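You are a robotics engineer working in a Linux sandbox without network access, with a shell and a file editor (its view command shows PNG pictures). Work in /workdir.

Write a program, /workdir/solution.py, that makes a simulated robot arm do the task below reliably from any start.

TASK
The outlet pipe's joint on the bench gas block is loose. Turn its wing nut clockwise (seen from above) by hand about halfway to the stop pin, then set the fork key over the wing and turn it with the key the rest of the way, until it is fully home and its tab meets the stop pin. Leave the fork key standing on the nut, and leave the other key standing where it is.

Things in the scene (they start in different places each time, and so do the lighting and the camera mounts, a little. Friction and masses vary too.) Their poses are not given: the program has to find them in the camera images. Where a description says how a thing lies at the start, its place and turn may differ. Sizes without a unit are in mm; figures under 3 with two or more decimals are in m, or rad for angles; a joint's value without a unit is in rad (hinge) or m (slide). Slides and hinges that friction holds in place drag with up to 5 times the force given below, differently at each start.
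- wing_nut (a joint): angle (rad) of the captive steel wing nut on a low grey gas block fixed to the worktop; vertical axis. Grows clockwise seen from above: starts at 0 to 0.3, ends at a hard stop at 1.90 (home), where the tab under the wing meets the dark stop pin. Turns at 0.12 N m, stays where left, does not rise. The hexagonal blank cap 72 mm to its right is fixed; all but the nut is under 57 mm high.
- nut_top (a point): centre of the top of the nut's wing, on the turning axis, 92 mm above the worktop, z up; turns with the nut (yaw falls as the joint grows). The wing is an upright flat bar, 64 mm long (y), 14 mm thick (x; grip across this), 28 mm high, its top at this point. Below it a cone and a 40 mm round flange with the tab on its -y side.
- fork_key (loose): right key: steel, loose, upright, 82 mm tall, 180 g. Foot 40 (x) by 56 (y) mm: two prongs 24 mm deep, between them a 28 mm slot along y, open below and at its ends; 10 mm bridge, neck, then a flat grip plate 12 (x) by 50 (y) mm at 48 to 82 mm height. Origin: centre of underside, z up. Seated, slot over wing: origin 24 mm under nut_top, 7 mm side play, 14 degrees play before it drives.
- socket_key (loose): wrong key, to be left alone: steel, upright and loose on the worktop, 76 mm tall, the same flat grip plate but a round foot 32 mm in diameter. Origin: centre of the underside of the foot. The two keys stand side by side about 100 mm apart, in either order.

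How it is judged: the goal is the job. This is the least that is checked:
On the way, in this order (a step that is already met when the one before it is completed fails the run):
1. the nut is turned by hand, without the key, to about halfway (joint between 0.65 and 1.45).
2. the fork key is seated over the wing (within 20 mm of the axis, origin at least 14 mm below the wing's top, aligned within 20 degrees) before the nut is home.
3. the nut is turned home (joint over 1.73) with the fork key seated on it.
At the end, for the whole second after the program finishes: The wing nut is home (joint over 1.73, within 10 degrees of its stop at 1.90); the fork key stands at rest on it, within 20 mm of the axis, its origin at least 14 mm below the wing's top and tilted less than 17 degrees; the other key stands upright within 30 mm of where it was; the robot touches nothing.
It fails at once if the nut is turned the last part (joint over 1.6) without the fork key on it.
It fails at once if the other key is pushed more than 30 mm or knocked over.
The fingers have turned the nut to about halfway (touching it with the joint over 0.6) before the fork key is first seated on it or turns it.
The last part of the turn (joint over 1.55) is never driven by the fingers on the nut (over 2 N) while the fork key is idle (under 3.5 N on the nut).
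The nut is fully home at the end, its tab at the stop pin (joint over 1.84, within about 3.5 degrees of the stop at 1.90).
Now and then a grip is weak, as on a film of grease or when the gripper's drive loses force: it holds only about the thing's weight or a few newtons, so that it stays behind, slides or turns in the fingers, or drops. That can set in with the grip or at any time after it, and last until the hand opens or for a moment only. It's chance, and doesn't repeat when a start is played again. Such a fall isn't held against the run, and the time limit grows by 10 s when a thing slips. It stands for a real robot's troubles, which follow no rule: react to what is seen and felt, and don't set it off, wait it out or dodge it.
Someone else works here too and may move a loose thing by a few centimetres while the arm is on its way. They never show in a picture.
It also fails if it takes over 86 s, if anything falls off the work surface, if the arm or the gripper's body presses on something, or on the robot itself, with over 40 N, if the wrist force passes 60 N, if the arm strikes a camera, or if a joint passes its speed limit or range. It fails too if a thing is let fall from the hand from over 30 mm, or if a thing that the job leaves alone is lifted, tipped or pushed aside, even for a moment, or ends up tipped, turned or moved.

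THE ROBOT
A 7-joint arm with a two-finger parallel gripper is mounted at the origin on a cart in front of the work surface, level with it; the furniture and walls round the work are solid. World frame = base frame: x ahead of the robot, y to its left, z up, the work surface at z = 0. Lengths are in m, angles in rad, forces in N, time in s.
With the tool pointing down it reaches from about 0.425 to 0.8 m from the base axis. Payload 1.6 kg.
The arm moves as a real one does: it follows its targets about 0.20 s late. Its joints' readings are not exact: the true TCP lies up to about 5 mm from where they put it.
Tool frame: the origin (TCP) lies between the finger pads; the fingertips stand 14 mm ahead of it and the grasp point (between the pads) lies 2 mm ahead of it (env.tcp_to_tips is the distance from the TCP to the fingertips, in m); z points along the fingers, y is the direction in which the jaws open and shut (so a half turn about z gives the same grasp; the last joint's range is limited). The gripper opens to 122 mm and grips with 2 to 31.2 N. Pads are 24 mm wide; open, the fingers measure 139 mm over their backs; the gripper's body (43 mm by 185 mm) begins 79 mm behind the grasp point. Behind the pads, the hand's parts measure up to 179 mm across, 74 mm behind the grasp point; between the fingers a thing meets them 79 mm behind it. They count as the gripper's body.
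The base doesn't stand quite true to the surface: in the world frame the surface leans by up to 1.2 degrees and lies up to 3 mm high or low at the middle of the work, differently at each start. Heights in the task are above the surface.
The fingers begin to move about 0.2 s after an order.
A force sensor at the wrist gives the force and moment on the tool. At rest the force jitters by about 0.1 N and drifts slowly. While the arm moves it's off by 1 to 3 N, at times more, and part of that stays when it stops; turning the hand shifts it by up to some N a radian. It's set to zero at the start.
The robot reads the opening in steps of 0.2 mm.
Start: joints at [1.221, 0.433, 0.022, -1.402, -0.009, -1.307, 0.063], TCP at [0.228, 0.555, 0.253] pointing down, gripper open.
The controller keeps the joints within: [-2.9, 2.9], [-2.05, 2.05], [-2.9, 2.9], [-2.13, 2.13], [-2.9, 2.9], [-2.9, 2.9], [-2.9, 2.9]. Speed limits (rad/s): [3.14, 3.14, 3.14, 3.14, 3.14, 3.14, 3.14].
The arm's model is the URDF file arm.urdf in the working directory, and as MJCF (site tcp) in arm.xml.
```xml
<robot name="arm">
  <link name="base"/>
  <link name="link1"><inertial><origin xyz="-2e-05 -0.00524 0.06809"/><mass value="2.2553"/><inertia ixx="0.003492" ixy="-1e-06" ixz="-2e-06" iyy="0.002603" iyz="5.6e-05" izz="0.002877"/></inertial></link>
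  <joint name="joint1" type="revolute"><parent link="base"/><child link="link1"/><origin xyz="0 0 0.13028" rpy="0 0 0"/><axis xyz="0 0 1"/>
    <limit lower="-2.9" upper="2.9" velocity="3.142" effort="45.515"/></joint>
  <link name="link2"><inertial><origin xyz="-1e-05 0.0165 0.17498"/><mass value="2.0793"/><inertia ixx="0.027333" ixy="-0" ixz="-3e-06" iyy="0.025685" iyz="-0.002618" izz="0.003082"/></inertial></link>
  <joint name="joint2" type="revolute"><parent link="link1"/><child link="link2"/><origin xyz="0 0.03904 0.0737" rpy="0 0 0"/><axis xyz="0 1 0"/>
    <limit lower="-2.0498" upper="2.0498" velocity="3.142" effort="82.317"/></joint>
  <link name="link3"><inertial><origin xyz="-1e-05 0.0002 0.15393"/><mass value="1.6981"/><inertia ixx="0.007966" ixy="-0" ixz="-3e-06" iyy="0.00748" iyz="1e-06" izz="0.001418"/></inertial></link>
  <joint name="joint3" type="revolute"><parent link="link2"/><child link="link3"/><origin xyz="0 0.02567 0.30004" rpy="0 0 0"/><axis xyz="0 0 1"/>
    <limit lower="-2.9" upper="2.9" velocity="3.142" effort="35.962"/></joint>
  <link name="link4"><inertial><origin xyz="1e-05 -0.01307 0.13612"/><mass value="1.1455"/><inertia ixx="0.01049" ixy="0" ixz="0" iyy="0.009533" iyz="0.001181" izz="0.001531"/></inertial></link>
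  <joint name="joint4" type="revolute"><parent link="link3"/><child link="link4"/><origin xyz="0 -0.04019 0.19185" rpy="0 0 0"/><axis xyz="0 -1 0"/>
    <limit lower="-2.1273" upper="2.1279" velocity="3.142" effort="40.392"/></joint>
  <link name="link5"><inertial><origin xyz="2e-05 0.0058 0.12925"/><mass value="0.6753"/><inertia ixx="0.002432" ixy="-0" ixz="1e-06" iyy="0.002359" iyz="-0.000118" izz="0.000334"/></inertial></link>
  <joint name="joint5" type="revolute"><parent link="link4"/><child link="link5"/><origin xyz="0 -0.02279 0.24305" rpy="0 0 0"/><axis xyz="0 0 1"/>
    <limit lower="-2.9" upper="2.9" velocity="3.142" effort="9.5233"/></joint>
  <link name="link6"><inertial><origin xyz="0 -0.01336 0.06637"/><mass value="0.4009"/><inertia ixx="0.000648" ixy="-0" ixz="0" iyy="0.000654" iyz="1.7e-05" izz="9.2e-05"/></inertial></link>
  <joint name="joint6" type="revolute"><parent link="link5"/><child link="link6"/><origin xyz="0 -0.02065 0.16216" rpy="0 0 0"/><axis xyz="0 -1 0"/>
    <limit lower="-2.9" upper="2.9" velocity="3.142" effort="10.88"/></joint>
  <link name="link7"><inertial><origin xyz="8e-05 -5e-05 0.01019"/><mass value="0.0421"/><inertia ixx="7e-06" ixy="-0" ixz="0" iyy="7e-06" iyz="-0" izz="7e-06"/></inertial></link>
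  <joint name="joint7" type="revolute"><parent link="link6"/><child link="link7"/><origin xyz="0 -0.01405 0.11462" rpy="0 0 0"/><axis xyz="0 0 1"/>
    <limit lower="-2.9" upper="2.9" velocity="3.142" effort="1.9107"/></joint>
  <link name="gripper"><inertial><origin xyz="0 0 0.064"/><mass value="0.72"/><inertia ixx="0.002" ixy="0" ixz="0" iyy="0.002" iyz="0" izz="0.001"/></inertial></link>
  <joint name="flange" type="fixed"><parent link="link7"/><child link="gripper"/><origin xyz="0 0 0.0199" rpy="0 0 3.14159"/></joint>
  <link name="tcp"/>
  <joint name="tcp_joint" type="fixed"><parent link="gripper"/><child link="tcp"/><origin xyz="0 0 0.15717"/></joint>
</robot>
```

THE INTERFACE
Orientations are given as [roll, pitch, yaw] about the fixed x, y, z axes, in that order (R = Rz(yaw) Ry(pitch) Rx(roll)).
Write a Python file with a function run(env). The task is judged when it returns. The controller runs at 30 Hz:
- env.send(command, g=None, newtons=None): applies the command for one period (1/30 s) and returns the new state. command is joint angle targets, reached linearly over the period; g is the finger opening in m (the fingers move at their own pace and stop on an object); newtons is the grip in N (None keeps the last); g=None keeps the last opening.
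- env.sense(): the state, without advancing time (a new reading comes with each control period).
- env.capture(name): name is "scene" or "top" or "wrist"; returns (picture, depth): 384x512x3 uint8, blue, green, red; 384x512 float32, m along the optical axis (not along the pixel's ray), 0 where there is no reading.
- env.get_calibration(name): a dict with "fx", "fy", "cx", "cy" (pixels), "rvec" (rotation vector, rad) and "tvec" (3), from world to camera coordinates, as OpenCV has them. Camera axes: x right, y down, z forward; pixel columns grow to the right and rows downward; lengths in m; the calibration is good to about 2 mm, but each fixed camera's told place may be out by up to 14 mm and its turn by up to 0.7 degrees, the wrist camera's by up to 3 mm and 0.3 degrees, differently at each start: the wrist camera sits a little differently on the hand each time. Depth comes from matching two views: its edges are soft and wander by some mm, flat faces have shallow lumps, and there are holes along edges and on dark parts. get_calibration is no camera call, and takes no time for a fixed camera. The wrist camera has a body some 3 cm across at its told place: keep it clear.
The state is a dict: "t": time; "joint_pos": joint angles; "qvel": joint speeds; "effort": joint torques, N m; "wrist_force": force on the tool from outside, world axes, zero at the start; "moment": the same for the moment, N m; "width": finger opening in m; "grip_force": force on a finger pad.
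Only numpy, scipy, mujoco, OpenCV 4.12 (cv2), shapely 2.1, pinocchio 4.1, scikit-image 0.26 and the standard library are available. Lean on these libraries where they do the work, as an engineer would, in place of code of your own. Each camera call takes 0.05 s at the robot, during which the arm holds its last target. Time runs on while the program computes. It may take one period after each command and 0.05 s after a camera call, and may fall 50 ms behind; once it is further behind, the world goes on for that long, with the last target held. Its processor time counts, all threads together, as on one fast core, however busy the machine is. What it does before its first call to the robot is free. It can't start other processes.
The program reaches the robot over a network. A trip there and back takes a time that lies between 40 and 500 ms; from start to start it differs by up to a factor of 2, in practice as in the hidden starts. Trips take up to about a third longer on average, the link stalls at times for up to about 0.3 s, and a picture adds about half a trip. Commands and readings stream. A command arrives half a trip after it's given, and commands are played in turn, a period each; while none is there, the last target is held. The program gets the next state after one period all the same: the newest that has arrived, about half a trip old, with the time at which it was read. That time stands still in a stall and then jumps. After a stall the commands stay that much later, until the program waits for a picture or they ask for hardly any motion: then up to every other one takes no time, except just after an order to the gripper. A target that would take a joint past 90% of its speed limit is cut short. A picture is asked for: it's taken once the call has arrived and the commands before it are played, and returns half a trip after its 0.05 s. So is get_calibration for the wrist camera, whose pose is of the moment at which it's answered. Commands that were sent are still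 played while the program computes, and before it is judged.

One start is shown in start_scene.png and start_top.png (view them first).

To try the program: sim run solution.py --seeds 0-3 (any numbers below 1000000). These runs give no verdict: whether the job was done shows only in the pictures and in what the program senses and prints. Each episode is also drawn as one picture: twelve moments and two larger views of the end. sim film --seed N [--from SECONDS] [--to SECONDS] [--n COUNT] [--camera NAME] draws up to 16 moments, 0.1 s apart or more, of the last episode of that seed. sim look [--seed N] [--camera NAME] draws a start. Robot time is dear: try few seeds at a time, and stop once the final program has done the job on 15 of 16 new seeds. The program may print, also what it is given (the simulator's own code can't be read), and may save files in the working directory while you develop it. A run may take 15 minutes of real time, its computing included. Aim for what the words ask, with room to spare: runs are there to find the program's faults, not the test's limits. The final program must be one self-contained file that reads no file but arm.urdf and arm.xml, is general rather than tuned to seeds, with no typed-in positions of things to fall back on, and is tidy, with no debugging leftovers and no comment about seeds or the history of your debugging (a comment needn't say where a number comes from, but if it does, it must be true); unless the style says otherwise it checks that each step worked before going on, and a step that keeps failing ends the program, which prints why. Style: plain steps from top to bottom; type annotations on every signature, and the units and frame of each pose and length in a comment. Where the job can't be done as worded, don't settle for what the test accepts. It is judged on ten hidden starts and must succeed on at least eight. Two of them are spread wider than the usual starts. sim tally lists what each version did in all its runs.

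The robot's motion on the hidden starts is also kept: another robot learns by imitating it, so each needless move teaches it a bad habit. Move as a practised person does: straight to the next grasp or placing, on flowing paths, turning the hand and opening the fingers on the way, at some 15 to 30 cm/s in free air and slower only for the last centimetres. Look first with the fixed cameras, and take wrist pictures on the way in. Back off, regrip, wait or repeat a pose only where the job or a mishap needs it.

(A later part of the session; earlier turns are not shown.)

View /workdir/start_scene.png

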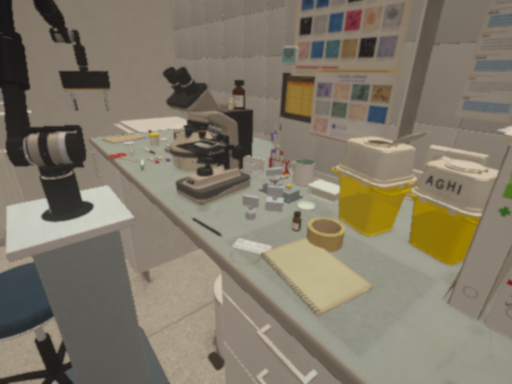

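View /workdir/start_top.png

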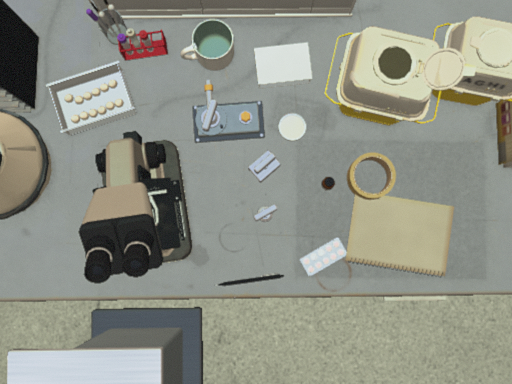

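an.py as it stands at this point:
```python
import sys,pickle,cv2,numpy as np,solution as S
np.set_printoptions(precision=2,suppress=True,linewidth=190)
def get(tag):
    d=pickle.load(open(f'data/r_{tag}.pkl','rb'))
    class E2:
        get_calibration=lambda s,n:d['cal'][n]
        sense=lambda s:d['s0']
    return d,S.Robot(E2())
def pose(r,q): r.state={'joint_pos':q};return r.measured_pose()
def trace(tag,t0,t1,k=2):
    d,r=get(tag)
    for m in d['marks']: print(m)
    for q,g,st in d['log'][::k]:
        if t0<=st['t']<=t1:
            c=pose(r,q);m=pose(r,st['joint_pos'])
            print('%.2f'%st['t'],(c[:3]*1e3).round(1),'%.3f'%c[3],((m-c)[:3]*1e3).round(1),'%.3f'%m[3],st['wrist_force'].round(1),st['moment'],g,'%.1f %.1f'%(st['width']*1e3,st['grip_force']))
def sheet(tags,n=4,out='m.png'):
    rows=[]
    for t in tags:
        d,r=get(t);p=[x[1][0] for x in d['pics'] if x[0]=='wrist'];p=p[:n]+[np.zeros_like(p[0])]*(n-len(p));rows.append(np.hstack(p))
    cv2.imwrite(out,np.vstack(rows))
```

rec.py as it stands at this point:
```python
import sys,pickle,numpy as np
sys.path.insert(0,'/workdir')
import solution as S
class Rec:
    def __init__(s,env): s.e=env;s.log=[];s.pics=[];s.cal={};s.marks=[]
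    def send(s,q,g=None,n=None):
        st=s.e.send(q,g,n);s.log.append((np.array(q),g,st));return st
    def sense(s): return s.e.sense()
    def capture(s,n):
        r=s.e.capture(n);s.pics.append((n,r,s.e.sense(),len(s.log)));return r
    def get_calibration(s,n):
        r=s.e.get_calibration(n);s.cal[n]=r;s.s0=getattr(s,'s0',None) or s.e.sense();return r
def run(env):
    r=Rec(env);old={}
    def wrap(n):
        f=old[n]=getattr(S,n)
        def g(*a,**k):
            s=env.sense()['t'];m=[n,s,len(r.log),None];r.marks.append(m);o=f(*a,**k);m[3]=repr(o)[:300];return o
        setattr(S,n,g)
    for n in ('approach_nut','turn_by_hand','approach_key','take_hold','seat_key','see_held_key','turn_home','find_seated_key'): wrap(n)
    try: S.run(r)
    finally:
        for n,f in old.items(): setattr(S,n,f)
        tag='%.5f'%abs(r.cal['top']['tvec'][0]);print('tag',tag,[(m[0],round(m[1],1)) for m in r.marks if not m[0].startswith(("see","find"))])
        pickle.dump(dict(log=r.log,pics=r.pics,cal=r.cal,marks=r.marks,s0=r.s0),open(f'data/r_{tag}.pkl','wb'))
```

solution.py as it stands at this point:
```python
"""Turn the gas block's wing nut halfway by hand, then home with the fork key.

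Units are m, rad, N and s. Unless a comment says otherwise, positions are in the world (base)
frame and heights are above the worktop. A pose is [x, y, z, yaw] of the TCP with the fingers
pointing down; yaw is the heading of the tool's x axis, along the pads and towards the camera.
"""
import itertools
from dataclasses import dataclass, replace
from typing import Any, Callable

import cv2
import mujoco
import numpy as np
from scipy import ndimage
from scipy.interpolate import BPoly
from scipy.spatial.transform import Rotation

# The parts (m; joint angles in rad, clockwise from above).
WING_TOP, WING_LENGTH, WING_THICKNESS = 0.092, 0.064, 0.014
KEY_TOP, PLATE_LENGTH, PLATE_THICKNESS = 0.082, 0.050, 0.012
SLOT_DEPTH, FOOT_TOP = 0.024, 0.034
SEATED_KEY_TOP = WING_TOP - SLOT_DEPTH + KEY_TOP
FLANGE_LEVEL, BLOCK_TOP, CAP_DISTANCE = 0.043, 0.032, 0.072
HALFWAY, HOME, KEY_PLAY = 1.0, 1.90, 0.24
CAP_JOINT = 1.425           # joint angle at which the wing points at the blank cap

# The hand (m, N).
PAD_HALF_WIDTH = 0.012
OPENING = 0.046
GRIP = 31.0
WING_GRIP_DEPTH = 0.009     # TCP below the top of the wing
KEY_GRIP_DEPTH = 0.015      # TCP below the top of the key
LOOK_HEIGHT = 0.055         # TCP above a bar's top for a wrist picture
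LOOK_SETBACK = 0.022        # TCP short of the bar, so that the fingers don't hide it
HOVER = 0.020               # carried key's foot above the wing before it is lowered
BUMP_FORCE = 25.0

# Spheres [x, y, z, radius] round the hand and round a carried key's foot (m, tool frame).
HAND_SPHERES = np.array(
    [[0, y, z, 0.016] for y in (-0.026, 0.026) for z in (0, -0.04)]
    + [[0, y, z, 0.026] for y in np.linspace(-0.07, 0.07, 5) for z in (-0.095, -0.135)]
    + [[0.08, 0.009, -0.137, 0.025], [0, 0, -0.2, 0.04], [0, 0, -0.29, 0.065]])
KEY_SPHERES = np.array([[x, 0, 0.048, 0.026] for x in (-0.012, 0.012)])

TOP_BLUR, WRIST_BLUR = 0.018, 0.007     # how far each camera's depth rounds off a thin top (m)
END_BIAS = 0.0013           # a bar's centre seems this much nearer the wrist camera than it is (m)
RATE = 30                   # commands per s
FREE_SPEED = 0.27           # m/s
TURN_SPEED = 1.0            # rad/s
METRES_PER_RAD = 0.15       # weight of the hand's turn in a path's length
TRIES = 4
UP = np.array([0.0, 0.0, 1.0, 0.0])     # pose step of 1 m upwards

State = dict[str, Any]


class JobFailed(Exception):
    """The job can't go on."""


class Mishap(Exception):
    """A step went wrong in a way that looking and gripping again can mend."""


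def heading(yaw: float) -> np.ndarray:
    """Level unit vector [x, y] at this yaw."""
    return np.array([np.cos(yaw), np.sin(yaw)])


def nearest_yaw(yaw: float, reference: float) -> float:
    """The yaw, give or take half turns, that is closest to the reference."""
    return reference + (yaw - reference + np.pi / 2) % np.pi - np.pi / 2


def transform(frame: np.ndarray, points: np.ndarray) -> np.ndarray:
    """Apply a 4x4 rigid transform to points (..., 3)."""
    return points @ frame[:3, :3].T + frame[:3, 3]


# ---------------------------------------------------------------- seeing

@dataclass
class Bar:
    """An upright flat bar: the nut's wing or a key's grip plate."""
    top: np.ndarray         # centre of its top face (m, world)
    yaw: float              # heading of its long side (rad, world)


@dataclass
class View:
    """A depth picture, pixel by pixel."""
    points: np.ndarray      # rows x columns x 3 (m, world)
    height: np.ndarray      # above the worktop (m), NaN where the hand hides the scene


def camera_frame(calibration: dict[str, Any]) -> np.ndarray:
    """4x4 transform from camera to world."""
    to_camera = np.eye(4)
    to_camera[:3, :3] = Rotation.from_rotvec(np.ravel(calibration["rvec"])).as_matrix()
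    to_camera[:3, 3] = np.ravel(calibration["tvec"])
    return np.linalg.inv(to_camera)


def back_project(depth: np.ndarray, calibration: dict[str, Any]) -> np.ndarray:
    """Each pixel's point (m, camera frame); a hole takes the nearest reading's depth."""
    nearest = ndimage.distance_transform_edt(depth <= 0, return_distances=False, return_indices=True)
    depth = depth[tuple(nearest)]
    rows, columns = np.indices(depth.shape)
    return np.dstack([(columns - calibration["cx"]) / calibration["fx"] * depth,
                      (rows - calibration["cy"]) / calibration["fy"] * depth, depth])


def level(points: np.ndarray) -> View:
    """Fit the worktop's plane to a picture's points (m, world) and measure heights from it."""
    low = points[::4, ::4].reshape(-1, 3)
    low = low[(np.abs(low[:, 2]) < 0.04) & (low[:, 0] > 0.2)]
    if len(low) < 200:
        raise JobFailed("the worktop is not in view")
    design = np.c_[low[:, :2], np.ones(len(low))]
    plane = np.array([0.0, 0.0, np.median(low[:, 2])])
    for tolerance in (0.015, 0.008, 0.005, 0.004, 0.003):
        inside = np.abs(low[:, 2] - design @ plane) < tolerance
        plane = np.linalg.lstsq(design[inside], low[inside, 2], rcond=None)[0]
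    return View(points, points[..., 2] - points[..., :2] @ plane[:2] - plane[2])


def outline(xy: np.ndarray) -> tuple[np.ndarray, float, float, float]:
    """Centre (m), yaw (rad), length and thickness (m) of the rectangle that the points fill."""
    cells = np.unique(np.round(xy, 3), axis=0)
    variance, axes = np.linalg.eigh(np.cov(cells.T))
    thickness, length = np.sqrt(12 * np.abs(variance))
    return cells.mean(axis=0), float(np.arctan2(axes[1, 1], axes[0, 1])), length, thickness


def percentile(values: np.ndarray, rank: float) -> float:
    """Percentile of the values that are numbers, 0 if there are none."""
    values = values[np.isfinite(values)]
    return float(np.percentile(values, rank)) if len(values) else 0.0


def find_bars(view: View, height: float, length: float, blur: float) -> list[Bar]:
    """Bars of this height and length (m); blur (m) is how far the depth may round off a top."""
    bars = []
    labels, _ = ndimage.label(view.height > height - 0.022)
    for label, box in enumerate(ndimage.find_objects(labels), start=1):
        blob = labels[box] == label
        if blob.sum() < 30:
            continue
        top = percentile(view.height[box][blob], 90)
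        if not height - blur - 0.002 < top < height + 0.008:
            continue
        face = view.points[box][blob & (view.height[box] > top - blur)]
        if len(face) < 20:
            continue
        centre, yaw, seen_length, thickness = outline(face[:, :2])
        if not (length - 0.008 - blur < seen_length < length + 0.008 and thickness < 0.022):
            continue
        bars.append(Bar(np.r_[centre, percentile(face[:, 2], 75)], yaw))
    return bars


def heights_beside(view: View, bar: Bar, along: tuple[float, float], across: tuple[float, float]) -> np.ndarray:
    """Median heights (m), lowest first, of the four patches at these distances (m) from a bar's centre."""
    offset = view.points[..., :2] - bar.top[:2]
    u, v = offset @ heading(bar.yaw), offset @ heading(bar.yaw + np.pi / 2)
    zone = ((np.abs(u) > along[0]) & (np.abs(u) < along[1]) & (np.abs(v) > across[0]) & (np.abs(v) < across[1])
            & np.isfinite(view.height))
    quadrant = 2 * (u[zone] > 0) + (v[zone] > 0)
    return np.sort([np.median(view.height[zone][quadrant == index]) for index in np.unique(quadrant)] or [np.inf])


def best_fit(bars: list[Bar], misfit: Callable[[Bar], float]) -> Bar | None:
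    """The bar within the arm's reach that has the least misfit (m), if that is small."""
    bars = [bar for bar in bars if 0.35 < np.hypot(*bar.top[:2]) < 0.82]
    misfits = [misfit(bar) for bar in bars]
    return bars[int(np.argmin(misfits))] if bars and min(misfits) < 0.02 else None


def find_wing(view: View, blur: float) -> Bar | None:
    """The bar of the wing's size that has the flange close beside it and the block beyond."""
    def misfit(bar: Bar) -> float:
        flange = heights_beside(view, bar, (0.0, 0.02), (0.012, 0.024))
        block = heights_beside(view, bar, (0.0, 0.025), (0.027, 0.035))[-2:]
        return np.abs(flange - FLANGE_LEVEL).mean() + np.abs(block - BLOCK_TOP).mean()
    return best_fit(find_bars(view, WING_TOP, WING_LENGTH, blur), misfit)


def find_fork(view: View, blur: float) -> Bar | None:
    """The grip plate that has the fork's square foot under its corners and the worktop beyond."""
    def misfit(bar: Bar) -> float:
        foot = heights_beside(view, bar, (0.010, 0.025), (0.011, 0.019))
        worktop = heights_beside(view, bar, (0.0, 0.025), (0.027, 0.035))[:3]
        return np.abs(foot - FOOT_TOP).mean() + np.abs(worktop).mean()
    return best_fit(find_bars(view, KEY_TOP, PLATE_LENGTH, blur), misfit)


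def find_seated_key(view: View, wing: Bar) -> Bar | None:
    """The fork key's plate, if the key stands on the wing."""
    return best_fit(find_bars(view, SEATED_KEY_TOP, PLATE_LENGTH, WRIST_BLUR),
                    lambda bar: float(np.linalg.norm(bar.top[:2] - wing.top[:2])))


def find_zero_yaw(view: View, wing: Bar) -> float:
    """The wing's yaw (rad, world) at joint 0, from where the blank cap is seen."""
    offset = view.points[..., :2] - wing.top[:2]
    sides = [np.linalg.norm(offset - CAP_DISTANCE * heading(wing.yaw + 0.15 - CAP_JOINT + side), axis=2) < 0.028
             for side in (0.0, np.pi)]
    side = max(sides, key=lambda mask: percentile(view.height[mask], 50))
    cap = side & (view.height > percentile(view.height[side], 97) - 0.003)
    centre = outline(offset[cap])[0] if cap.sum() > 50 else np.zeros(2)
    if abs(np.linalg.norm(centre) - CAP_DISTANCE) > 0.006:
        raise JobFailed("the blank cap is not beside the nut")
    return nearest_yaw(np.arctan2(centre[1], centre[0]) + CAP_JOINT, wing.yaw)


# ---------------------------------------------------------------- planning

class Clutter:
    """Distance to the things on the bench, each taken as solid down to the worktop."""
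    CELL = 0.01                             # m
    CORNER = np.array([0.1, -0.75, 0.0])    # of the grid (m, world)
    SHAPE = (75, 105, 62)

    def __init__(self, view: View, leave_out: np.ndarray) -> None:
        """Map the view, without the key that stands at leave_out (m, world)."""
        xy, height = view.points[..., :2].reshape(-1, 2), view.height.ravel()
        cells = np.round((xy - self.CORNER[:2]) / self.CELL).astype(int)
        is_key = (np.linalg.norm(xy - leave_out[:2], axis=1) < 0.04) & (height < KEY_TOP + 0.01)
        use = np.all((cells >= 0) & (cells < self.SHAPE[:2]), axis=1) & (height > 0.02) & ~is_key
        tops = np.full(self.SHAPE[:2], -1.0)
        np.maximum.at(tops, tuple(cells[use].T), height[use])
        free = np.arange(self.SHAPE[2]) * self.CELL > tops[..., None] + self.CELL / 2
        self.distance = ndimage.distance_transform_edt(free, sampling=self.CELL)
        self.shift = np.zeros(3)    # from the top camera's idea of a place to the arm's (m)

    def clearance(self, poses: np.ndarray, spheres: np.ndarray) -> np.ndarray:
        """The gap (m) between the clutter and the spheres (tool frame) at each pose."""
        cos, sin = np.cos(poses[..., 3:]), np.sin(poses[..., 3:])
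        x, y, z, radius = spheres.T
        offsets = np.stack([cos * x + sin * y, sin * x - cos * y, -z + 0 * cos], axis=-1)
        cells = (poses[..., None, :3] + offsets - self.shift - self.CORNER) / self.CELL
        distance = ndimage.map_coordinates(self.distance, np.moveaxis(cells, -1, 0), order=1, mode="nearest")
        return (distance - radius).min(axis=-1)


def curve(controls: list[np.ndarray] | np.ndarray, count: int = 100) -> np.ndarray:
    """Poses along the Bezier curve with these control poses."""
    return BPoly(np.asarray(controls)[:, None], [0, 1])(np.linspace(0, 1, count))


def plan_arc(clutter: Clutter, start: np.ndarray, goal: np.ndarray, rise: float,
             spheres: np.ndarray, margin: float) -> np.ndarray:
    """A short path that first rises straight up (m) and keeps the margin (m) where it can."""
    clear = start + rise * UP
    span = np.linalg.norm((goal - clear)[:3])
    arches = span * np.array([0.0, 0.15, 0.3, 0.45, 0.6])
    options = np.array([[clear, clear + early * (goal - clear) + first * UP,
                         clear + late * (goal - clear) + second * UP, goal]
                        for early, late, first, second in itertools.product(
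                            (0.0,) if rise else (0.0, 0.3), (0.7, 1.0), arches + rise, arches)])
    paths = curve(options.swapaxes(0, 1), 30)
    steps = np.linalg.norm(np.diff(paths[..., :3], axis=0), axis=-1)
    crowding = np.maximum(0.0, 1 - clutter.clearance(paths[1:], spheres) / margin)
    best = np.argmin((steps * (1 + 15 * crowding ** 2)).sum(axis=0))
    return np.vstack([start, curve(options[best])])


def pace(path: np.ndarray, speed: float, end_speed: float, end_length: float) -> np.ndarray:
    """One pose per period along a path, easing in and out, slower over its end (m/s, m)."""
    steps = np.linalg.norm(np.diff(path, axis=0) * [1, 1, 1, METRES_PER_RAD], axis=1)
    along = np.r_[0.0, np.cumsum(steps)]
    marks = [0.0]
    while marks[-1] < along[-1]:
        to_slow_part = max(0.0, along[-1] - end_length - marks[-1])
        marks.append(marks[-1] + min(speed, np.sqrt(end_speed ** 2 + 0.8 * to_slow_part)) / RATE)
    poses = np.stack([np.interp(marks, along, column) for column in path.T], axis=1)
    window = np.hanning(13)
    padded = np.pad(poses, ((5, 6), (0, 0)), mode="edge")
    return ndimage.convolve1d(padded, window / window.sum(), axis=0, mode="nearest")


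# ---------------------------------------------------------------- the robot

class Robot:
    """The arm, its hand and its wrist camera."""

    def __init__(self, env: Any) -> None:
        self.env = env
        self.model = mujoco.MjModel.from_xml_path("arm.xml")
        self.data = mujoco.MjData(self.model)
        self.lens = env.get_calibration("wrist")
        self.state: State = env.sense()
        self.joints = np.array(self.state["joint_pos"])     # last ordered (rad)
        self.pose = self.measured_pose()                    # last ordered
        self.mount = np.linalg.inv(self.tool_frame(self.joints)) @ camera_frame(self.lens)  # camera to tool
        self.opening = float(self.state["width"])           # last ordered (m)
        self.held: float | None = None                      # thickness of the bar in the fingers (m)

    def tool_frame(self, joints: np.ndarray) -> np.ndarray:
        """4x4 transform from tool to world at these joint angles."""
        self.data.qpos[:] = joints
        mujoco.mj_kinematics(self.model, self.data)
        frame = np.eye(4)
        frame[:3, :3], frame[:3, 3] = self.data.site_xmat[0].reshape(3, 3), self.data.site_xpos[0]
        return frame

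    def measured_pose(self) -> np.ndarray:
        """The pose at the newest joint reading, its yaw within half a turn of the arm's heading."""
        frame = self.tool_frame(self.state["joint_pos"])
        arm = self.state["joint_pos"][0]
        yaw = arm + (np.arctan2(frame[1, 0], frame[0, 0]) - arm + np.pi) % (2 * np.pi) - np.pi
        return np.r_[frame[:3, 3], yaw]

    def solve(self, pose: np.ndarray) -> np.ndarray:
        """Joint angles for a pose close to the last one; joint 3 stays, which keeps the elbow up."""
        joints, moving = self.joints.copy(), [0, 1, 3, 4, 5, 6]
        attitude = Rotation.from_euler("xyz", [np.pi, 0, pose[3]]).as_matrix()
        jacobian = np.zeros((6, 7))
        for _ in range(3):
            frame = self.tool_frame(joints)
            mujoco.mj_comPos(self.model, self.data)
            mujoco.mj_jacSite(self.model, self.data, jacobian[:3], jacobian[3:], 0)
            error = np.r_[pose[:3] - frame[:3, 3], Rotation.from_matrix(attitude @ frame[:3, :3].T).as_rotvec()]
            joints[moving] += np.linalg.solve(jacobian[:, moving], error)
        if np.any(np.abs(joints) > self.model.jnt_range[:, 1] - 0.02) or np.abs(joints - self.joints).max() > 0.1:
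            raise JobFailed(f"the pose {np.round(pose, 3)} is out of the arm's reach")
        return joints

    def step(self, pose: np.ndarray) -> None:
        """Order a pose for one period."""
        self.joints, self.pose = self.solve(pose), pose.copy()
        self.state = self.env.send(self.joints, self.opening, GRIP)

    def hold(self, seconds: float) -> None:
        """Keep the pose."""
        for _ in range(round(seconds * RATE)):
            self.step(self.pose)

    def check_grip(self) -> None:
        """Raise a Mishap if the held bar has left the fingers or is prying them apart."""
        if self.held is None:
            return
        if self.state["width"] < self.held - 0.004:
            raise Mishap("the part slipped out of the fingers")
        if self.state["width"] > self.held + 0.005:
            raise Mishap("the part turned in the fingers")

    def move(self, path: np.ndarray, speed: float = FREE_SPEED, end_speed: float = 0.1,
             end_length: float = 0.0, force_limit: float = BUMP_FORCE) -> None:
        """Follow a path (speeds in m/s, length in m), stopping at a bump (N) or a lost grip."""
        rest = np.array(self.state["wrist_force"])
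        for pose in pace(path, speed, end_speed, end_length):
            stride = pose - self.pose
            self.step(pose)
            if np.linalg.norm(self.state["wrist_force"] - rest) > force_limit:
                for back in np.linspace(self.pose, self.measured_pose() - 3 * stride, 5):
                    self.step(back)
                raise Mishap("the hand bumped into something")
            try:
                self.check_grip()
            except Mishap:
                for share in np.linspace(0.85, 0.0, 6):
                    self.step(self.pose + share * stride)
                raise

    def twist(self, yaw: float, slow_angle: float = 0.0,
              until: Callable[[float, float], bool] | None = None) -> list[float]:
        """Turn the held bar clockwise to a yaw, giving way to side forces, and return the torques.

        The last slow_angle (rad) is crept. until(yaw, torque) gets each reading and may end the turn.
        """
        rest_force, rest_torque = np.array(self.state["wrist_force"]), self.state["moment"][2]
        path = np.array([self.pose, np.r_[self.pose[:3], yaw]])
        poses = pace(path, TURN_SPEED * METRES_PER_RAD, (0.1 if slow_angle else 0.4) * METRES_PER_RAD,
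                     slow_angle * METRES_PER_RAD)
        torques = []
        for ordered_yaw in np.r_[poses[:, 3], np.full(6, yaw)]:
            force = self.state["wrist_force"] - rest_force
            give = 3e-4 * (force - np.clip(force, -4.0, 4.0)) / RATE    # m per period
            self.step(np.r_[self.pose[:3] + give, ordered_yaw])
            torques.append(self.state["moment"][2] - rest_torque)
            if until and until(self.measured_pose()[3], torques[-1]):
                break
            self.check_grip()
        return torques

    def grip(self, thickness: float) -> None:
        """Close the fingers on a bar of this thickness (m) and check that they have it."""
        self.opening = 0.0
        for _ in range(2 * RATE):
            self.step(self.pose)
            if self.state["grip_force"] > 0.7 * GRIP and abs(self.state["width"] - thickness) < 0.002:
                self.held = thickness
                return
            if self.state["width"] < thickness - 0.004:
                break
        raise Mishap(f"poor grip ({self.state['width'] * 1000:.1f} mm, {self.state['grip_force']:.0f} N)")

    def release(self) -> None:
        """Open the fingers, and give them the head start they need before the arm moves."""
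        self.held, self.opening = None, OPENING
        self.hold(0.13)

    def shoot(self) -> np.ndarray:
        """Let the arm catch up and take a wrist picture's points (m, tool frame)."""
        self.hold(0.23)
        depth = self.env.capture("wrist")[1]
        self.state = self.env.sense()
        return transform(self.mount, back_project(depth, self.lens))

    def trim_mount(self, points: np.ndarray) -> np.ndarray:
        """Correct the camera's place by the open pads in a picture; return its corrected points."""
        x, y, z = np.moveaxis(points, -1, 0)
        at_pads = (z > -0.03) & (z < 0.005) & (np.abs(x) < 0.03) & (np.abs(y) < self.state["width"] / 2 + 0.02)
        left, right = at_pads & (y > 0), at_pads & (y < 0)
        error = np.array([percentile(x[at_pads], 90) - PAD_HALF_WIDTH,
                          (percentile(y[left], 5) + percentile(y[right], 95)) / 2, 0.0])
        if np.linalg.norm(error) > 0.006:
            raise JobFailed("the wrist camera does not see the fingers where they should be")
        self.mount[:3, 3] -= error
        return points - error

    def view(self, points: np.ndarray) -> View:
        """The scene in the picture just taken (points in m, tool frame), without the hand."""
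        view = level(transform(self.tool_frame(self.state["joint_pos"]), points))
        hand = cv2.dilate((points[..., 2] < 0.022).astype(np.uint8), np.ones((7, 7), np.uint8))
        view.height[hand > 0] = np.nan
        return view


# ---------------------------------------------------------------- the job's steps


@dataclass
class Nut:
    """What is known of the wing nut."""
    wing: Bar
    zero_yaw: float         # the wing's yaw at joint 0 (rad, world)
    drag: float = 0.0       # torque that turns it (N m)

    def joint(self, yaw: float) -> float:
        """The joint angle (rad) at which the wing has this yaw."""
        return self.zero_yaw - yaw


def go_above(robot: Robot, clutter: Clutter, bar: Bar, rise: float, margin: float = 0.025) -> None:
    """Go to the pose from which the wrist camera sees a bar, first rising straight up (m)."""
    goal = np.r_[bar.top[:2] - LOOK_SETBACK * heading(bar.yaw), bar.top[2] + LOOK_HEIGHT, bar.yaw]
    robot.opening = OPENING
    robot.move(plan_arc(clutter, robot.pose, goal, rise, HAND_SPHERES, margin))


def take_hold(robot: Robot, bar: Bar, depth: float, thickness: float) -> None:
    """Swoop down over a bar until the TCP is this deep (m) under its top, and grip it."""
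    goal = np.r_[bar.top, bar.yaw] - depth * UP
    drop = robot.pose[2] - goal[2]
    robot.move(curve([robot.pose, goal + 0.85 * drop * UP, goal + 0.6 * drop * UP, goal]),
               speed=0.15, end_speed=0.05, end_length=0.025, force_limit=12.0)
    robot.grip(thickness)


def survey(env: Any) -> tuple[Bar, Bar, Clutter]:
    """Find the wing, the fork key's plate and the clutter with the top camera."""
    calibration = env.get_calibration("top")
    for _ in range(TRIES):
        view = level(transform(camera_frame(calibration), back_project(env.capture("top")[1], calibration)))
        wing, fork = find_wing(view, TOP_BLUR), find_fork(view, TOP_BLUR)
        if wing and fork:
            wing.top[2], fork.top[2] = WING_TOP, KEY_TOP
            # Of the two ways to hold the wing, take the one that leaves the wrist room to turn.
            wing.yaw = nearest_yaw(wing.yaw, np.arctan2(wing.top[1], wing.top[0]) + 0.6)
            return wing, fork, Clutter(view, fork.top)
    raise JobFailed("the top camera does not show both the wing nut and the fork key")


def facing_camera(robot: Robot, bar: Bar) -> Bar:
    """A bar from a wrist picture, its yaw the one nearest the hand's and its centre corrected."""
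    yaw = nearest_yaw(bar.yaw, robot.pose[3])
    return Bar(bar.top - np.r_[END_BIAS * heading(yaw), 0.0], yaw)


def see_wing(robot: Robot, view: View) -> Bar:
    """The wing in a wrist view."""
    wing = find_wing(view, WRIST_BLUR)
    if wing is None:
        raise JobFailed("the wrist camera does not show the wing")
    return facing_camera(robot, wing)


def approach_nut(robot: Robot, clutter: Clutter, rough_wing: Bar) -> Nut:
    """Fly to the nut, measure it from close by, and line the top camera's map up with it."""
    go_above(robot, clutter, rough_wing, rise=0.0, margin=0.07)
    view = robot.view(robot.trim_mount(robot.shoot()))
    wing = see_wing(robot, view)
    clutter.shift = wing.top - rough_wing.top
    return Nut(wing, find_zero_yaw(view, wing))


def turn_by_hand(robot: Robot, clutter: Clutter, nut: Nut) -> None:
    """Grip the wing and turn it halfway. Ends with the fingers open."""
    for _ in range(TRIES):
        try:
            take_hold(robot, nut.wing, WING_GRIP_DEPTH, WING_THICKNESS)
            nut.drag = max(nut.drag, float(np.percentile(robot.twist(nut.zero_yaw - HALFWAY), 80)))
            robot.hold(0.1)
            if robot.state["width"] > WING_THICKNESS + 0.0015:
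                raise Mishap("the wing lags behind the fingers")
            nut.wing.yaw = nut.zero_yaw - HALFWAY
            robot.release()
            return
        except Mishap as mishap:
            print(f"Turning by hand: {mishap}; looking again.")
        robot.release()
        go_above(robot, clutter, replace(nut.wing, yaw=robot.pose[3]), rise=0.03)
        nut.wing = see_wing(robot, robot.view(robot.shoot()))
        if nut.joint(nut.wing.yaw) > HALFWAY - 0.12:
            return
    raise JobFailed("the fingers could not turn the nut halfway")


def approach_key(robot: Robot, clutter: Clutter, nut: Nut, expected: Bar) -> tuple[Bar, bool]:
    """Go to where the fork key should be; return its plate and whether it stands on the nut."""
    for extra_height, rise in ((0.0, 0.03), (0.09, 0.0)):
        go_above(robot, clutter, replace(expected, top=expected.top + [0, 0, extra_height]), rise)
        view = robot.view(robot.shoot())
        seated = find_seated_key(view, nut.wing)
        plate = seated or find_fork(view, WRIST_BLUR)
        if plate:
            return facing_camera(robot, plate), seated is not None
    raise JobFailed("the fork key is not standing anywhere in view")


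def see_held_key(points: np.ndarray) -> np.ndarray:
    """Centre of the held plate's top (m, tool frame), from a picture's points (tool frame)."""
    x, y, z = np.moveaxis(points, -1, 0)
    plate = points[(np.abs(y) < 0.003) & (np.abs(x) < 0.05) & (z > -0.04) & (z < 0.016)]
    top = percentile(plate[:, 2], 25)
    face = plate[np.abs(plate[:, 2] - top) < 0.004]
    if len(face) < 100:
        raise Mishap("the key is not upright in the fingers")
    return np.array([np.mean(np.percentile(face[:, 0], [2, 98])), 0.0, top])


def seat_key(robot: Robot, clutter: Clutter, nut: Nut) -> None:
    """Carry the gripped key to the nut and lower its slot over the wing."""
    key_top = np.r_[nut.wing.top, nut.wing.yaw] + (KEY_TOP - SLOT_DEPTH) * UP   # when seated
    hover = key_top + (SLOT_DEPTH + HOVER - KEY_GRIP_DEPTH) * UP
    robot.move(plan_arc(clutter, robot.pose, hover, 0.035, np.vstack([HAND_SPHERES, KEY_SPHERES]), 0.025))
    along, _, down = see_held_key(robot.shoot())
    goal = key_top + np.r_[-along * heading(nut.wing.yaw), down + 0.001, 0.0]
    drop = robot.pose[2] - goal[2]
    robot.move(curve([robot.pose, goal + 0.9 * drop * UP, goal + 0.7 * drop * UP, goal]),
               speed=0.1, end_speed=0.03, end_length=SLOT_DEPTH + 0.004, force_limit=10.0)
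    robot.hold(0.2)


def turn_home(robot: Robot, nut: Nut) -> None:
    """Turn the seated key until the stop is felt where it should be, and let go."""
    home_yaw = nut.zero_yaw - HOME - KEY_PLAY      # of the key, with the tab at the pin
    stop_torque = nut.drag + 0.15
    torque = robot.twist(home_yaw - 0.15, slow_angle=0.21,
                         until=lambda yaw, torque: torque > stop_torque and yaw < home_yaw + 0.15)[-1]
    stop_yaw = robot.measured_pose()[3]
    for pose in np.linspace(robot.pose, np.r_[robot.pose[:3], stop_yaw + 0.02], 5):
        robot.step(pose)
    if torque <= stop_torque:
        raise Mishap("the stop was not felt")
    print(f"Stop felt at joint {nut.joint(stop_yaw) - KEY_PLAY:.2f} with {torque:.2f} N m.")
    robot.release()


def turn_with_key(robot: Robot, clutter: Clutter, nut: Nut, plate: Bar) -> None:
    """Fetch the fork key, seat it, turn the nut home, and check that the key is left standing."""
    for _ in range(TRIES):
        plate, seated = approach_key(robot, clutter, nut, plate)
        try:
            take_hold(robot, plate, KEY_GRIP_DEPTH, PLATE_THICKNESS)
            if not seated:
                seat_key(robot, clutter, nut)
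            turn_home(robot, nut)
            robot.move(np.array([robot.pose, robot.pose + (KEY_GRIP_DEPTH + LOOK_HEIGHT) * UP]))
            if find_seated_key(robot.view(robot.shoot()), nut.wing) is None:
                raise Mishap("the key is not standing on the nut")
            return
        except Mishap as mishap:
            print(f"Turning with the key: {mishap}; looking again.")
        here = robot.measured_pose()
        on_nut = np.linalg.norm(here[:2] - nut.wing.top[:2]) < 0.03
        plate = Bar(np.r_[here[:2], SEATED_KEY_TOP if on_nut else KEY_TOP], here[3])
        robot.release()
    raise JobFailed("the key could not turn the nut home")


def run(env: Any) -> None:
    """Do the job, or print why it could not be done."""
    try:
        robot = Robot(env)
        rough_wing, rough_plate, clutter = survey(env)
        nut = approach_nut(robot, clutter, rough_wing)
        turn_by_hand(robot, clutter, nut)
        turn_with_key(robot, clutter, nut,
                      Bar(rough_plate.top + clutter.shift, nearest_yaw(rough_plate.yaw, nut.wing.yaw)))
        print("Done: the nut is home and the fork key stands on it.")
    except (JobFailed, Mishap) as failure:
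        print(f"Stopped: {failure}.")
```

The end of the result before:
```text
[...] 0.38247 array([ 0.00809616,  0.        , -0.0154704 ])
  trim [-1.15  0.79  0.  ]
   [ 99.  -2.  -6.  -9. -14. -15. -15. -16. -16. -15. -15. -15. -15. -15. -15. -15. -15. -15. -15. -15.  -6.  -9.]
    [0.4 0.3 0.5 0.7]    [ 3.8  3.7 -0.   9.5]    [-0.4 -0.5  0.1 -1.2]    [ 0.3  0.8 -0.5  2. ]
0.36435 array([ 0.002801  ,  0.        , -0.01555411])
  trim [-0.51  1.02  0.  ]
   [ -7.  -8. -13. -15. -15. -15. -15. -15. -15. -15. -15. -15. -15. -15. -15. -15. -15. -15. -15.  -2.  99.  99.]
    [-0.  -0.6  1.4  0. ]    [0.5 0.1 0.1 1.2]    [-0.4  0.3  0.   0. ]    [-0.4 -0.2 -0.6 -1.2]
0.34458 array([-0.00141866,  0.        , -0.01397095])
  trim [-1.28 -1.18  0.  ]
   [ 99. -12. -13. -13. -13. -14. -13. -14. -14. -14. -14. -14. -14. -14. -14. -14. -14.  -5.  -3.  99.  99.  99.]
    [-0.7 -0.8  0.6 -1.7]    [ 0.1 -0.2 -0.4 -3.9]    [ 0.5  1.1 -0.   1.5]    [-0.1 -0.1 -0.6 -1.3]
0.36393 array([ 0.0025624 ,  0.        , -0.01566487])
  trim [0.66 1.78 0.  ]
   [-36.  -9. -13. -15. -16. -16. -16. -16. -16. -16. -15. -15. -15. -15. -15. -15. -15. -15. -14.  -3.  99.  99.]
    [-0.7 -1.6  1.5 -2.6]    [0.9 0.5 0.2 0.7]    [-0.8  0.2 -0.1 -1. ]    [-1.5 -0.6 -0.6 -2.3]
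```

```bash
cd /workdir; python - <<'E'
s=open('solution.py').read()
a=s.index("    def check_grip");b=s.index("    def trim_mount")
s=s[:a]+'''    def shift_to(self, pose: np.ndarray, seconds: float) -> None:
        """Go straight to a pose close by."""
        for between in np.linspace(self.pose, pose, round(seconds * RATE) + 1)[1:]:
            self.step(between)

    def grip_fault(self) -> str | None:
        """What has gone wrong with the held bar, if anything."""
        if self.held is not None and self.state["width"] < self.held - 0.004:
            return "the part slipped out of the fingers"
        if self.held is not None and self.state["width"] > self.held + 0.004:
            return "the part turned in the fingers"
        return None

    def move(self, path: np.ndarray, speed: float = FREE_SPEED, end_speed: float = 0.1, end_length: float = 0.0,
             force_limit: float = BUMP_FORCE, until: Callable[[], bool] = lambda: False) -> bool:
        """Follow a path (speeds in m/s, length in m); False if until() cut it short.

        A bump (N) or a lost grip stops the arm and raises a Mishap.
        """
        rest = np.array(self.state["wrist_force"])
        for pose in pace(path, speed, end_speed, end_length):
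            stride = pose - self.pose
            self.step(pose)
            if until():
                return False
            bumped = np.linalg.norm(self.state["wrist_force"] - rest) > force_limit
            fault = "the hand bumped into something" if bumped else self.grip_fault()
            if fault:
                if bumped or stride[2] < -np.linalg.norm(stride[:2]):
                    self.shift_to(self.measured_pose() - 3 * stride, 0.13)
                else:
                    for share in np.linspace(0.85, 0.0, 6):
                        self.step(self.pose + share * stride)
                raise Mishap(fault)
        return True

    def twist(self, axis: np.ndarray, yaw: float, end_speed: float, end_angle: float = 0.0,
              until: Callable[[], bool] = lambda: False) -> np.ndarray:
        """Turn the held bar about an upright axis (m, world) until the hand has this yaw.

        The last end_angle (rad) goes at end_speed (rad/s). The hand gives way sideways to
        what it holds. Returns the torque readings (N m) on the way.
        """
        path = np.array([self.pose, np.r_[self.pose[:3], yaw]])
        yaws = pace(path, *METRES_PER_RAD * np.array([TURN_SPEED, end_speed, end_angle]))[:, 3]
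        centre, arm = axis[:2].copy(), complex(*(self.pose[:2] - axis[:2]))
        torques = []
        for ordered_yaw in np.r_[yaws, np.full(5, yaw)]:
            centre += 1.5 * (self.measured_pose() - self.pose)[:2] / RATE
            swung = arm * np.exp(1j * (ordered_yaw - path[0, 3]))
            self.step(np.r_[centre + [swung.real, swung.imag], self.pose[2], ordered_yaw])
            torques.append(self.state["moment"][2])
            if until():
                break
            if fault := self.grip_fault():
                self.shift_to(np.r_[self.pose[:3], self.measured_pose()[3]], 0.33)
                raise Mishap(fault)
        return np.array(torques)

    def grip(self, thickness: float) -> None:
        """Close the fingers on a bar of this thickness (m) and check that they hold it firmly."""
        self.opening = 0.0
        deadline = self.state["t"] + 2.0
        while self.state["t"] < deadline:
            self.step(self.pose)
            if self.state["width"] < thickness + 0.002:
                deadline = min(deadline, self.state["t"] + 0.2)
                if self.state["width"] > thickness - 0.002 and self.state["grip_force"] > FIRM_GRIP:
                    self.held = thickness
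                    return
        raise Mishap(f"poor grip ({self.state['width'] * 1000:.1f} mm, {self.state['grip_force']:.0f} N)")

    def release(self) -> None:
        """Open the fingers, and give them the head start they need before the arm moves."""
        self.held, self.opening = None, OPENING
        self.hold(0.13)

    def shoot(self) -> np.ndarray:
        """Take a wrist picture as the arm arrives, and return its points (m, tool frame)."""
        self.hold(0.2)
        for _ in range(RATE):
            # What is left of this gap closes while the request for the picture is on its way.
            if np.linalg.norm((self.measured_pose() - self.pose)[:3]) < 0.012:
                break
            self.step(self.pose)
        depth = self.env.capture("wrist")[1]
        self.state = self.env.sense()
        return transform(self.mount, back_project(depth, self.lens))

'''+s[b:]
a=s.index("@dataclass\nclass Nut");b=s.index("def survey")
s=s[:a]+'''@dataclass
class Nut:
    """What is known of the wing nut."""
    wing: Bar
    zero_yaw: float         # the wing's yaw at joint 0 (rad, world)
    drag: float = MAX_DRAG  # torque that turns it (N m)

    def joint(self, yaw: float) -> float:
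        """The joint angle (rad) at which the wing has this yaw."""
        return self.zero_yaw - yaw


def go_above(robot: Robot, clutter: Clutter, bar: Bar, clear_of: float, margin: float = 0.025) -> None:
    """Lift the fingertips over the level clear_of (m, world), and go on to look at a bar."""
    goal = np.r_[bar.top[:2] - LOOK_SETBACK * heading(bar.yaw), bar.top[2] + LOOK_HEIGHT, bar.yaw]
    rise = max(0.0, clear_of + robot.env.tcp_to_tips + 0.007 - robot.pose[2])
    robot.opening = OPENING
    robot.move(plan_arc(clutter, robot.pose, goal, rise, HAND_SPHERES, margin))


def swoop(start: np.ndarray, goal: np.ndarray) -> np.ndarray:
    """A path down to a pose that lines up early and ends straight down."""
    drop = start[2] - goal[2]
    return curve([start, goal + 0.9 * drop * UP, goal + 0.65 * drop * UP, goal])


def reach_over(robot: Robot, bar: Bar, depth: float) -> None:
    """Lower the open fingers round a bar until the TCP is this deep (m) under its top."""
    robot.move(swoop(robot.pose, np.r_[bar.top, bar.yaw] - depth * UP),
               speed=0.15, end_speed=0.05, end_length=0.025, force_limit=TOUCH_FORCE)


'''+s[b:]
a=s.index("def turn_by_hand");b=s.index("def run(")
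s=s[:a]+'''def recheck_wing(robot: Robot, clutter: Clutter, nut: Nut, yaw: float) -> None:
    """Look at the wing again, with the hand at this yaw."""
    go_above(robot, clutter, replace(nut.wing, yaw=yaw), clear_of=nut.wing.top[2])
    nut.wing = see_wing(robot, robot.view(robot.shoot()))


def turn_by_hand(robot: Robot, clutter: Clutter, nut: Nut) -> None:
    """Grip the wing and turn it halfway. Ends with the fingers open."""
    halfway_yaw = nut.zero_yaw - HALFWAY
    for _ in range(TRIES):
        try:
            reach_over(robot, nut.wing, WING_GRIP_DEPTH)
            rest_torque = robot.state["moment"][2]
            robot.grip(WING_THICKNESS)
            torques = robot.twist(nut.wing.top, halfway_yaw, end_speed=0.4)
            if robot.state["width"] > WING_THICKNESS + 0.0015:
                raise Mishap("the wing lags behind the fingers")
            if nut.wing.yaw - halfway_yaw > 0.6:    # far enough for steady readings
                nut.drag = percentile(torques, 90) - rest_torque
            nut.wing.yaw = halfway_yaw
            robot.release()
            return
        except Mishap as mishap:
            print(f"Turning by hand: {mishap}; looking again.")
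        robot.release()
        recheck_wing(robot, clutter, nut, robot.pose[3])
        if nut.joint(nut.wing.yaw) > HALFWAY - 0.15:
            return
    raise JobFailed("the fingers could not turn the nut halfway")


def approach_key(robot: Robot, clutter: Clutter, nut: Nut, expected: Bar) -> tuple[Bar, bool]:
    """Go above the fork key; return its plate and whether the key stands on the nut."""
    clear_of = max(nut.wing.top[2], expected.top[2])
    for _ in range(TRIES):
        go_above(robot, clutter, replace(expected, yaw=nearest_yaw(expected.yaw, nut.wing.yaw)), clear_of)
        view = robot.view(robot.shoot())
        seated = find_seated_key(view, nut.wing)
        plate = seated or find_fork(view, WRIST_BLUR)
        if plate is None:
            expected = replace(expected, top=expected.top + [0.0, 0.0, 0.05])    # for a wider view
            continue
        plate = facing_camera(robot, plate)
        if np.linalg.norm(plate.top - expected.top) < 0.055 and abs(plate.yaw - robot.pose[3]) < 0.6:
            return plate, seated is not None
        expected, clear_of = plate, max(clear_of, plate.top[2])
    raise JobFailed("the fork key is not standing anywhere in view")


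def see_held_key(points: np.ndarray) -> tuple[float, float, float]:
    """From a picture's points: x and z of the held plate's top centre (m, tool frame), and its tilt (rad)."""
    x, y, z = np.moveaxis(points, -1, 0)
    between_pads = (np.abs(y) < 0.003) & (np.abs(x) < 0.05) & (z > -0.04) & (z < 0.016)
    x, z = x[between_pads], z[between_pads]
    middle = np.abs(x) < 0.012
    if middle.sum() < 60:
        raise Mishap("the key is not upright in the fingers")
    slope, offset = siegelslopes(z[middle][::4], x[middle][::4])
    face = x[np.abs(z - offset - slope * x) < 0.003]
    if abs(slope) > 0.4:
        raise Mishap("the key is not upright in the fingers")
    centre = float(np.mean(np.percentile(face, [2, 98])))
    return centre, offset + slope * centre, float(np.arctan(slope))


def put_back(robot: Robot, clutter: Clutter, place: np.ndarray) -> None:
    """Stand the held key where it was gripped (pose), feeling for the worktop, and let go."""
    robot.move(plan_arc(clutter, robot.pose, place + 0.04 * UP, 0.03, HAND_AND_KEY_SPHERES, 0.025))
    rest = robot.state["wrist_force"][2]
    robot.move(np.array([robot.pose, place]), speed=0.025, until=lambda: robot.state["wrist_force"][2] > rest + 5)
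    robot.release()


def seat_key(robot: Robot, clutter: Clutter, nut: Nut) -> None:
    """Carry the gripped key to the nut and lower its slot over the wing."""
    pick = robot.pose.copy()
    key_top = np.r_[nut.wing.top, nut.wing.yaw] + (KEY_TOP - SLOT_DEPTH) * UP   # when seated
    hover = key_top + (SLOT_DEPTH + HOVER - KEY_GRIP_DEPTH) * UP
    try:
        # A grip that weakens as the lift begins is given up while the key is still low.
        lifted = robot.move(plan_arc(clutter, pick, hover, 0.035, HAND_AND_KEY_SPHERES, 0.025),
                            until=lambda: robot.state["grip_force"] < FIRM_GRIP and robot.pose[2] < pick[2] + 0.022)
        if lifted:
            along, down, tilt = see_held_key(robot.shoot())
            along -= (KEY_TOP - SLOT_DEPTH) * np.sin(tilt)      # from the plate's top to the slot
            goal = key_top + np.r_[-along * heading(nut.wing.yaw), down + 0.001 + 0.025 * abs(tilt), 0.0]
            robot.move(swoop(robot.pose, goal), speed=0.1, end_speed=0.03, end_length=SLOT_DEPTH + 0.004,
                       force_limit=TOUCH_FORCE)
    except Mishap as mishap:
        if robot.grip_fault():
            raise
        put_back(robot, clutter, pick)
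        recheck_wing(robot, clutter, nut, nut.wing.yaw)
        raise Mishap(f"{mishap}, so the key was put back", pick) from mishap
    if not lifted:
        robot.shift_to(pick, 0.3)
        robot.hold(0.2)
        raise Mishap("the grip went weak")
    if abs(tilt) > 0.12:
        raise Mishap("the key hangs askew in the fingers")


def turn_home(robot: Robot, nut: Nut) -> None:
    """Turn the seated key until the stop is felt where it should be, then take the load off."""
    home_yaw = nut.zero_yaw - HOME - KEY_PLAY      # of the key, with the tab at the pin
    stop_torque = robot.state["moment"][2] + nut.drag + 0.15

    def at_stop() -> bool:
        return robot.state["moment"][2] > stop_torque and robot.measured_pose()[3] < home_yaw + 0.08

    robot.twist(nut.wing.top, home_yaw - 0.18, end_speed=0.1, end_angle=0.23, until=at_stop)
    felt, stop_yaw = at_stop(), robot.measured_pose()[3]
    robot.shift_to(np.r_[robot.pose[:3], stop_yaw + 0.05], 0.27)
    if not felt:
        raise Mishap("the stop was not felt")
    print(f"Stop felt at joint {nut.joint(stop_yaw) - KEY_PLAY:.2f} rad.")


def turn_with_key(robot: Robot, clutter: Clutter, nut: Nut, plate: Bar) -> None:
    """Fetch the fork key, seat it, turn the nut home, and check that the key is left standing."""
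    for _ in range(TRIES):
        plate, seated = approach_key(robot, clutter, nut, plate)
        try:
            reach_over(robot, plate, KEY_GRIP_DEPTH)
            robot.grip(PLATE_THICKNESS)
            if not seated:
                seat_key(robot, clutter, nut)
            turn_home(robot, nut)
            robot.release()
            robot.move(np.array([robot.pose, robot.pose + (KEY_GRIP_DEPTH + LOOK_HEIGHT) * UP]))
            if find_seated_key(robot.view(robot.shoot()), nut.wing) is None:
                raise Mishap("the key is not standing on the nut")
            return
        except Mishap as mishap:
            print(f"Turning with the key: {mishap}; looking again.")
            left_at = robot.measured_pose() if mishap.left_at is None else mishap.left_at
        robot.release()
        on_nut = np.linalg.norm(left_at[:2] - nut.wing.top[:2]) < 0.03
        plate = Bar(np.r_[left_at[:2], SEATED_KEY_TOP if on_nut else KEY_TOP], left_at[3])
    raise JobFailed("the key could not turn the nut home")


'''+s[b:]
def rep(a,b):
    global s
    assert s.count(a)==1,a
    s=s.replace(a,b)
rep('''can mend."""
''','''can mend."""

    def __init__(self, reason: str, left_at: np.ndarray | None = None) -> None:
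        super().__init__(reason)
        self.left_at = left_at      # pose at which the key was let go, if the hand has left it since
''')
rep("rise=0.0, margin=0.07","clear_of=0.0, margin=0.07")
rep("GRIP = 31.0\n","GRIP, FIRM_GRIP = 31.0, 20.0     # ordered, and the least that counts as a good grip\n")
rep("BUMP_FORCE = 25.0\n","BUMP_FORCE, TOUCH_FORCE = 25.0, 10.0     # that stop a move in free air, and one over a part\n")
rep("KEY_SPHERES = np.array([[x, 0, 0.048, 0.026] for x in (-0.012, 0.012)])","HAND_AND_KEY_SPHERES = np.vstack([HAND_SPHERES, [[x, 0, 0.048, 0.026] for x in (-0.012, 0.012)]])")
rep("CAP_JOINT = 1.425 ","MAX_DRAG = 0.6              # the most that the nut takes to turn (N m)\nCAP_JOINT = 1.425 ")
rep("import Rotation\n","import Rotation\nfrom scipy.stats import siegelslopes\n")
rep("jnt_range[:, 1] - 0.02) or np.abs(joints - self.joints).max() > 0.1:","jnt_range[:, 1] - 0.005):")
rep('''        raise JobFailed(f"the pose''','''        raise JobFailed(f"the pose''')
rep("        if np.any(np.abs(joints) >","        if np.linalg.norm(error) > 0.001 or np.any(np.abs(joints) >")
rep('''        turn_with_key(robot, clutter, nut,
                      Bar(rough_plate.top + clutter.shift, nearest_yaw(rough_plate.yaw, nut.wing.yaw)))''','''        turn_with_key(robot, clutter, nut, replace(rough_plate, top=rough_plate.top + clutter.shift))''')
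open('solution.py','w').write(s)
E
sed -i "s/'take_hold'/'reach_over'/; s/s.e=env;/s.e=env;s.tcp_to_tips=env.tcp_to_tips;/" rec.py
python -c "
from an import *
import time
for t in '0.36181 0.34655 0.35145 0.38481 0.38247 0.36435 0.34458 0.36393'.split():
    d,r=get(t);W=[p for p in d['pics'] if p[0]=='wrist'];r.state=W[0][2];r.trim_mount(S.transform(r.mount,S.back_project(W[0][1][1],r.lens)))
    P=S.transform(r.mount,S.back_project(W[-2][1][1],r.lens));t0=time.time();print(np.array(S.see_held_key(P))*1e3,time.time()-t0)
"
sim run rec.py --seeds 11-18
```

```text
[  0.16 -15.64  11.17] 0.005109071731567383
[  2.   -14.94  -8.65] 0.0037064552307128906
[  1.31 -15.53  12.29] 0.0033774375915527344
[  4.01 -14.56  25.08] 0.004945993423461914
[  8.09 -15.21  19.61] 0.004297733306884766
[  2.76 -15.33   0.09] 0.0040740966796875
[ -1.68 -13.8  -17.59] 0.00453495979309082
[  2.52 -15.48  17.82] 0.0037975311279296875
seed 11: ran (24.65 s, 0.12 s of it while the program computed)
  peaks (forces smoothed over 0.04 s; joint_speed as a share of its limit): {'wrist_N': 6.15, 'joint_speed': 0.59}
  printed:
    Stop felt at joint 1.91 rad.
    Done: the nut is home and the fork key stands on it.
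    tag 0.36375 [('approach_nut', 0.7), ('turn_by_hand', 6.7), ('reach_over', 6.7), ('approach_key', 10.4), ('reach_over', 12.8), ('seat_key', 14.8), ('turn_home', 18.8)]
seed 12: ran (24.01 s, 0.19 s of it while the program computed)
  peaks (forces smoothed over 0.04 s; joint_speed as a share of its limit): {'wrist_N': 6.3, 'joint_speed': 0.58}
  printed:
    Stop felt at joint 1.93 rad.
    Done: the nut is home and the fork key stands on it.
    tag 0.36945 [('approach_nut', 0.6), ('turn_by_hand', 6.5), ('reach_over', 6.5), ('approach_key', 10.2), ('reach_over', 12.3), ('seat_key', 14.3), ('turn_home', 18.1)]
seed 13: ran (24.35 s, 0.13 s of it while the program computed)
  peaks (forces smoothed over 0.04 s; joint_speed as a share of its limit): {'wrist_N': 5.49, 'joint_speed': 0.39}; upsets: ['fork_key was moved 32 mm at 5.7 s']
  printed:
    Stop felt at joint 1.90 rad.
    Done: the nut is home and the fork key stands on it.
    tag 0.33466 [('approach_nut', 0.8), ('turn_by_hand', 6.8), ('reach_over', 6.8), ('approach_key', 10.5), ('reach_over', 12.4), ('seat_key', 14.7), ('turn_home', 18.3)]
seed 14: ran (25.32 s, 0.2 s of it while the program computed)
  peaks (forces smoothed over 0.04 s; joint_speed as a share of its limit): {'wrist_N': 4.22, 'joint_speed': 0.37}
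  printed:
    Stop felt at joint 1.92 rad.
    Done: the nut is home and the fork key stands on it.
    tag 0.33969 [('approach_nut', 0.8), ('turn_by_hand', 6.7), ('reach_over', 6.7), ('approach_key', 10.4), ('reach_over', 12.8), ('seat_key', 15.0), ('turn_home', 19.1)]
seed 15: ran (24.84 s, 0.17 s of it while the program computed)
  peaks (forces smoothed over 0.04 s; joint_speed as a share of its limit): {'wrist_N': 6.22, 'joint_speed': 0.53}
  printed:
    Stop felt at joint 1.91 rad.
    Done: the nut is home and the fork key stands on it.
    tag 0.34727 [('approach_nut', 0.9), ('turn_by_hand', 6.6), ('reach_over', 6.6), ('approach_key', 10.2), ('reach_over', 12.4), ('seat_key', 14.6), ('turn_home', 18.5)]
seed 16: ran (25.91 s, 0.12 s of it while the program computed)
  peaks (forces smoothed over 0.04 s; joint_speed as a share of its limit): {'wrist_N': 5.63, 'joint_speed': 0.4}; upsets: ['fork_key was moved 20 mm at 6.2 s']
  printed:
    Stop felt at joint 1.90 rad.
    Done: the nut is home and the fork key stands on it.
    tag 0.36437 [('approach_nut', 0.8), ('turn_by_hand', 7.0), ('reach_over', 7.0), ('approach_key', 10.6), ('reach_over', 13.3), ('seat_key', 15.5), ('turn_home', 19.9)]
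seed 17: ran (24.22 s, 0.12 s of it while the program computed)
  peaks (forces smoothed over 0.04 s; joint_speed as a share of its limit): {'wrist_N': 5.42, 'joint_speed': 0.4}
  printed:
    Stop felt at joint 1.91 rad.
    Done: the nut is home and the fork key stands on it.
    tag 0.34054 [('approach_nut', 0.6), ('turn_by_hand', 6.5), ('reach_over', 6.5), ('approach_key', 10.1), ('reach_over', 12.4), ('seat_key', 14.4), ('turn_home', 18.5)]
seed 18: ran (23.79 s, 0.12 s of it while the program computed)
  peaks (forces smoothed over 0.04 s; joint_speed as a share of its limit): {'wrist_N': 5.87, 'joint_speed': 0.59}; upsets: ['fork_key was moved 35 mm at 6.0 s']
  printed:
    Stop felt at joint 1.92 rad.
    Done: the nut is home and the fork key stands on it.
    tag 0.33679 [('approach_nut', 0.7), ('turn_by_hand', 6.6), ('reach_over', 6.6), ('approach_key', 10.1), ('reach_over', 12.1), ('seat_key', 14.2), ('turn_home', 17.8)]
seed 11 drawn, picture: /workdir/pics/film_30_11.png
seed 12 drawn, picture: /workdir/pics/film_30_12.png
seed 13 drawn, picture: /workdir/pics/film_30_13.png
seed 14 drawn, picture: /workdir/pics/film_30_14.png
seed 15 drawn, picture: /workdir/pics/film_30_15.png
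seed 16 drawn, picture: /workdir/pics/film_30_16.png
seed 17 drawn, picture: /workdir/pics/film_30_17.png
seed 18 drawn, picture: /workdir/pics/film_30_18.png
8 run
```

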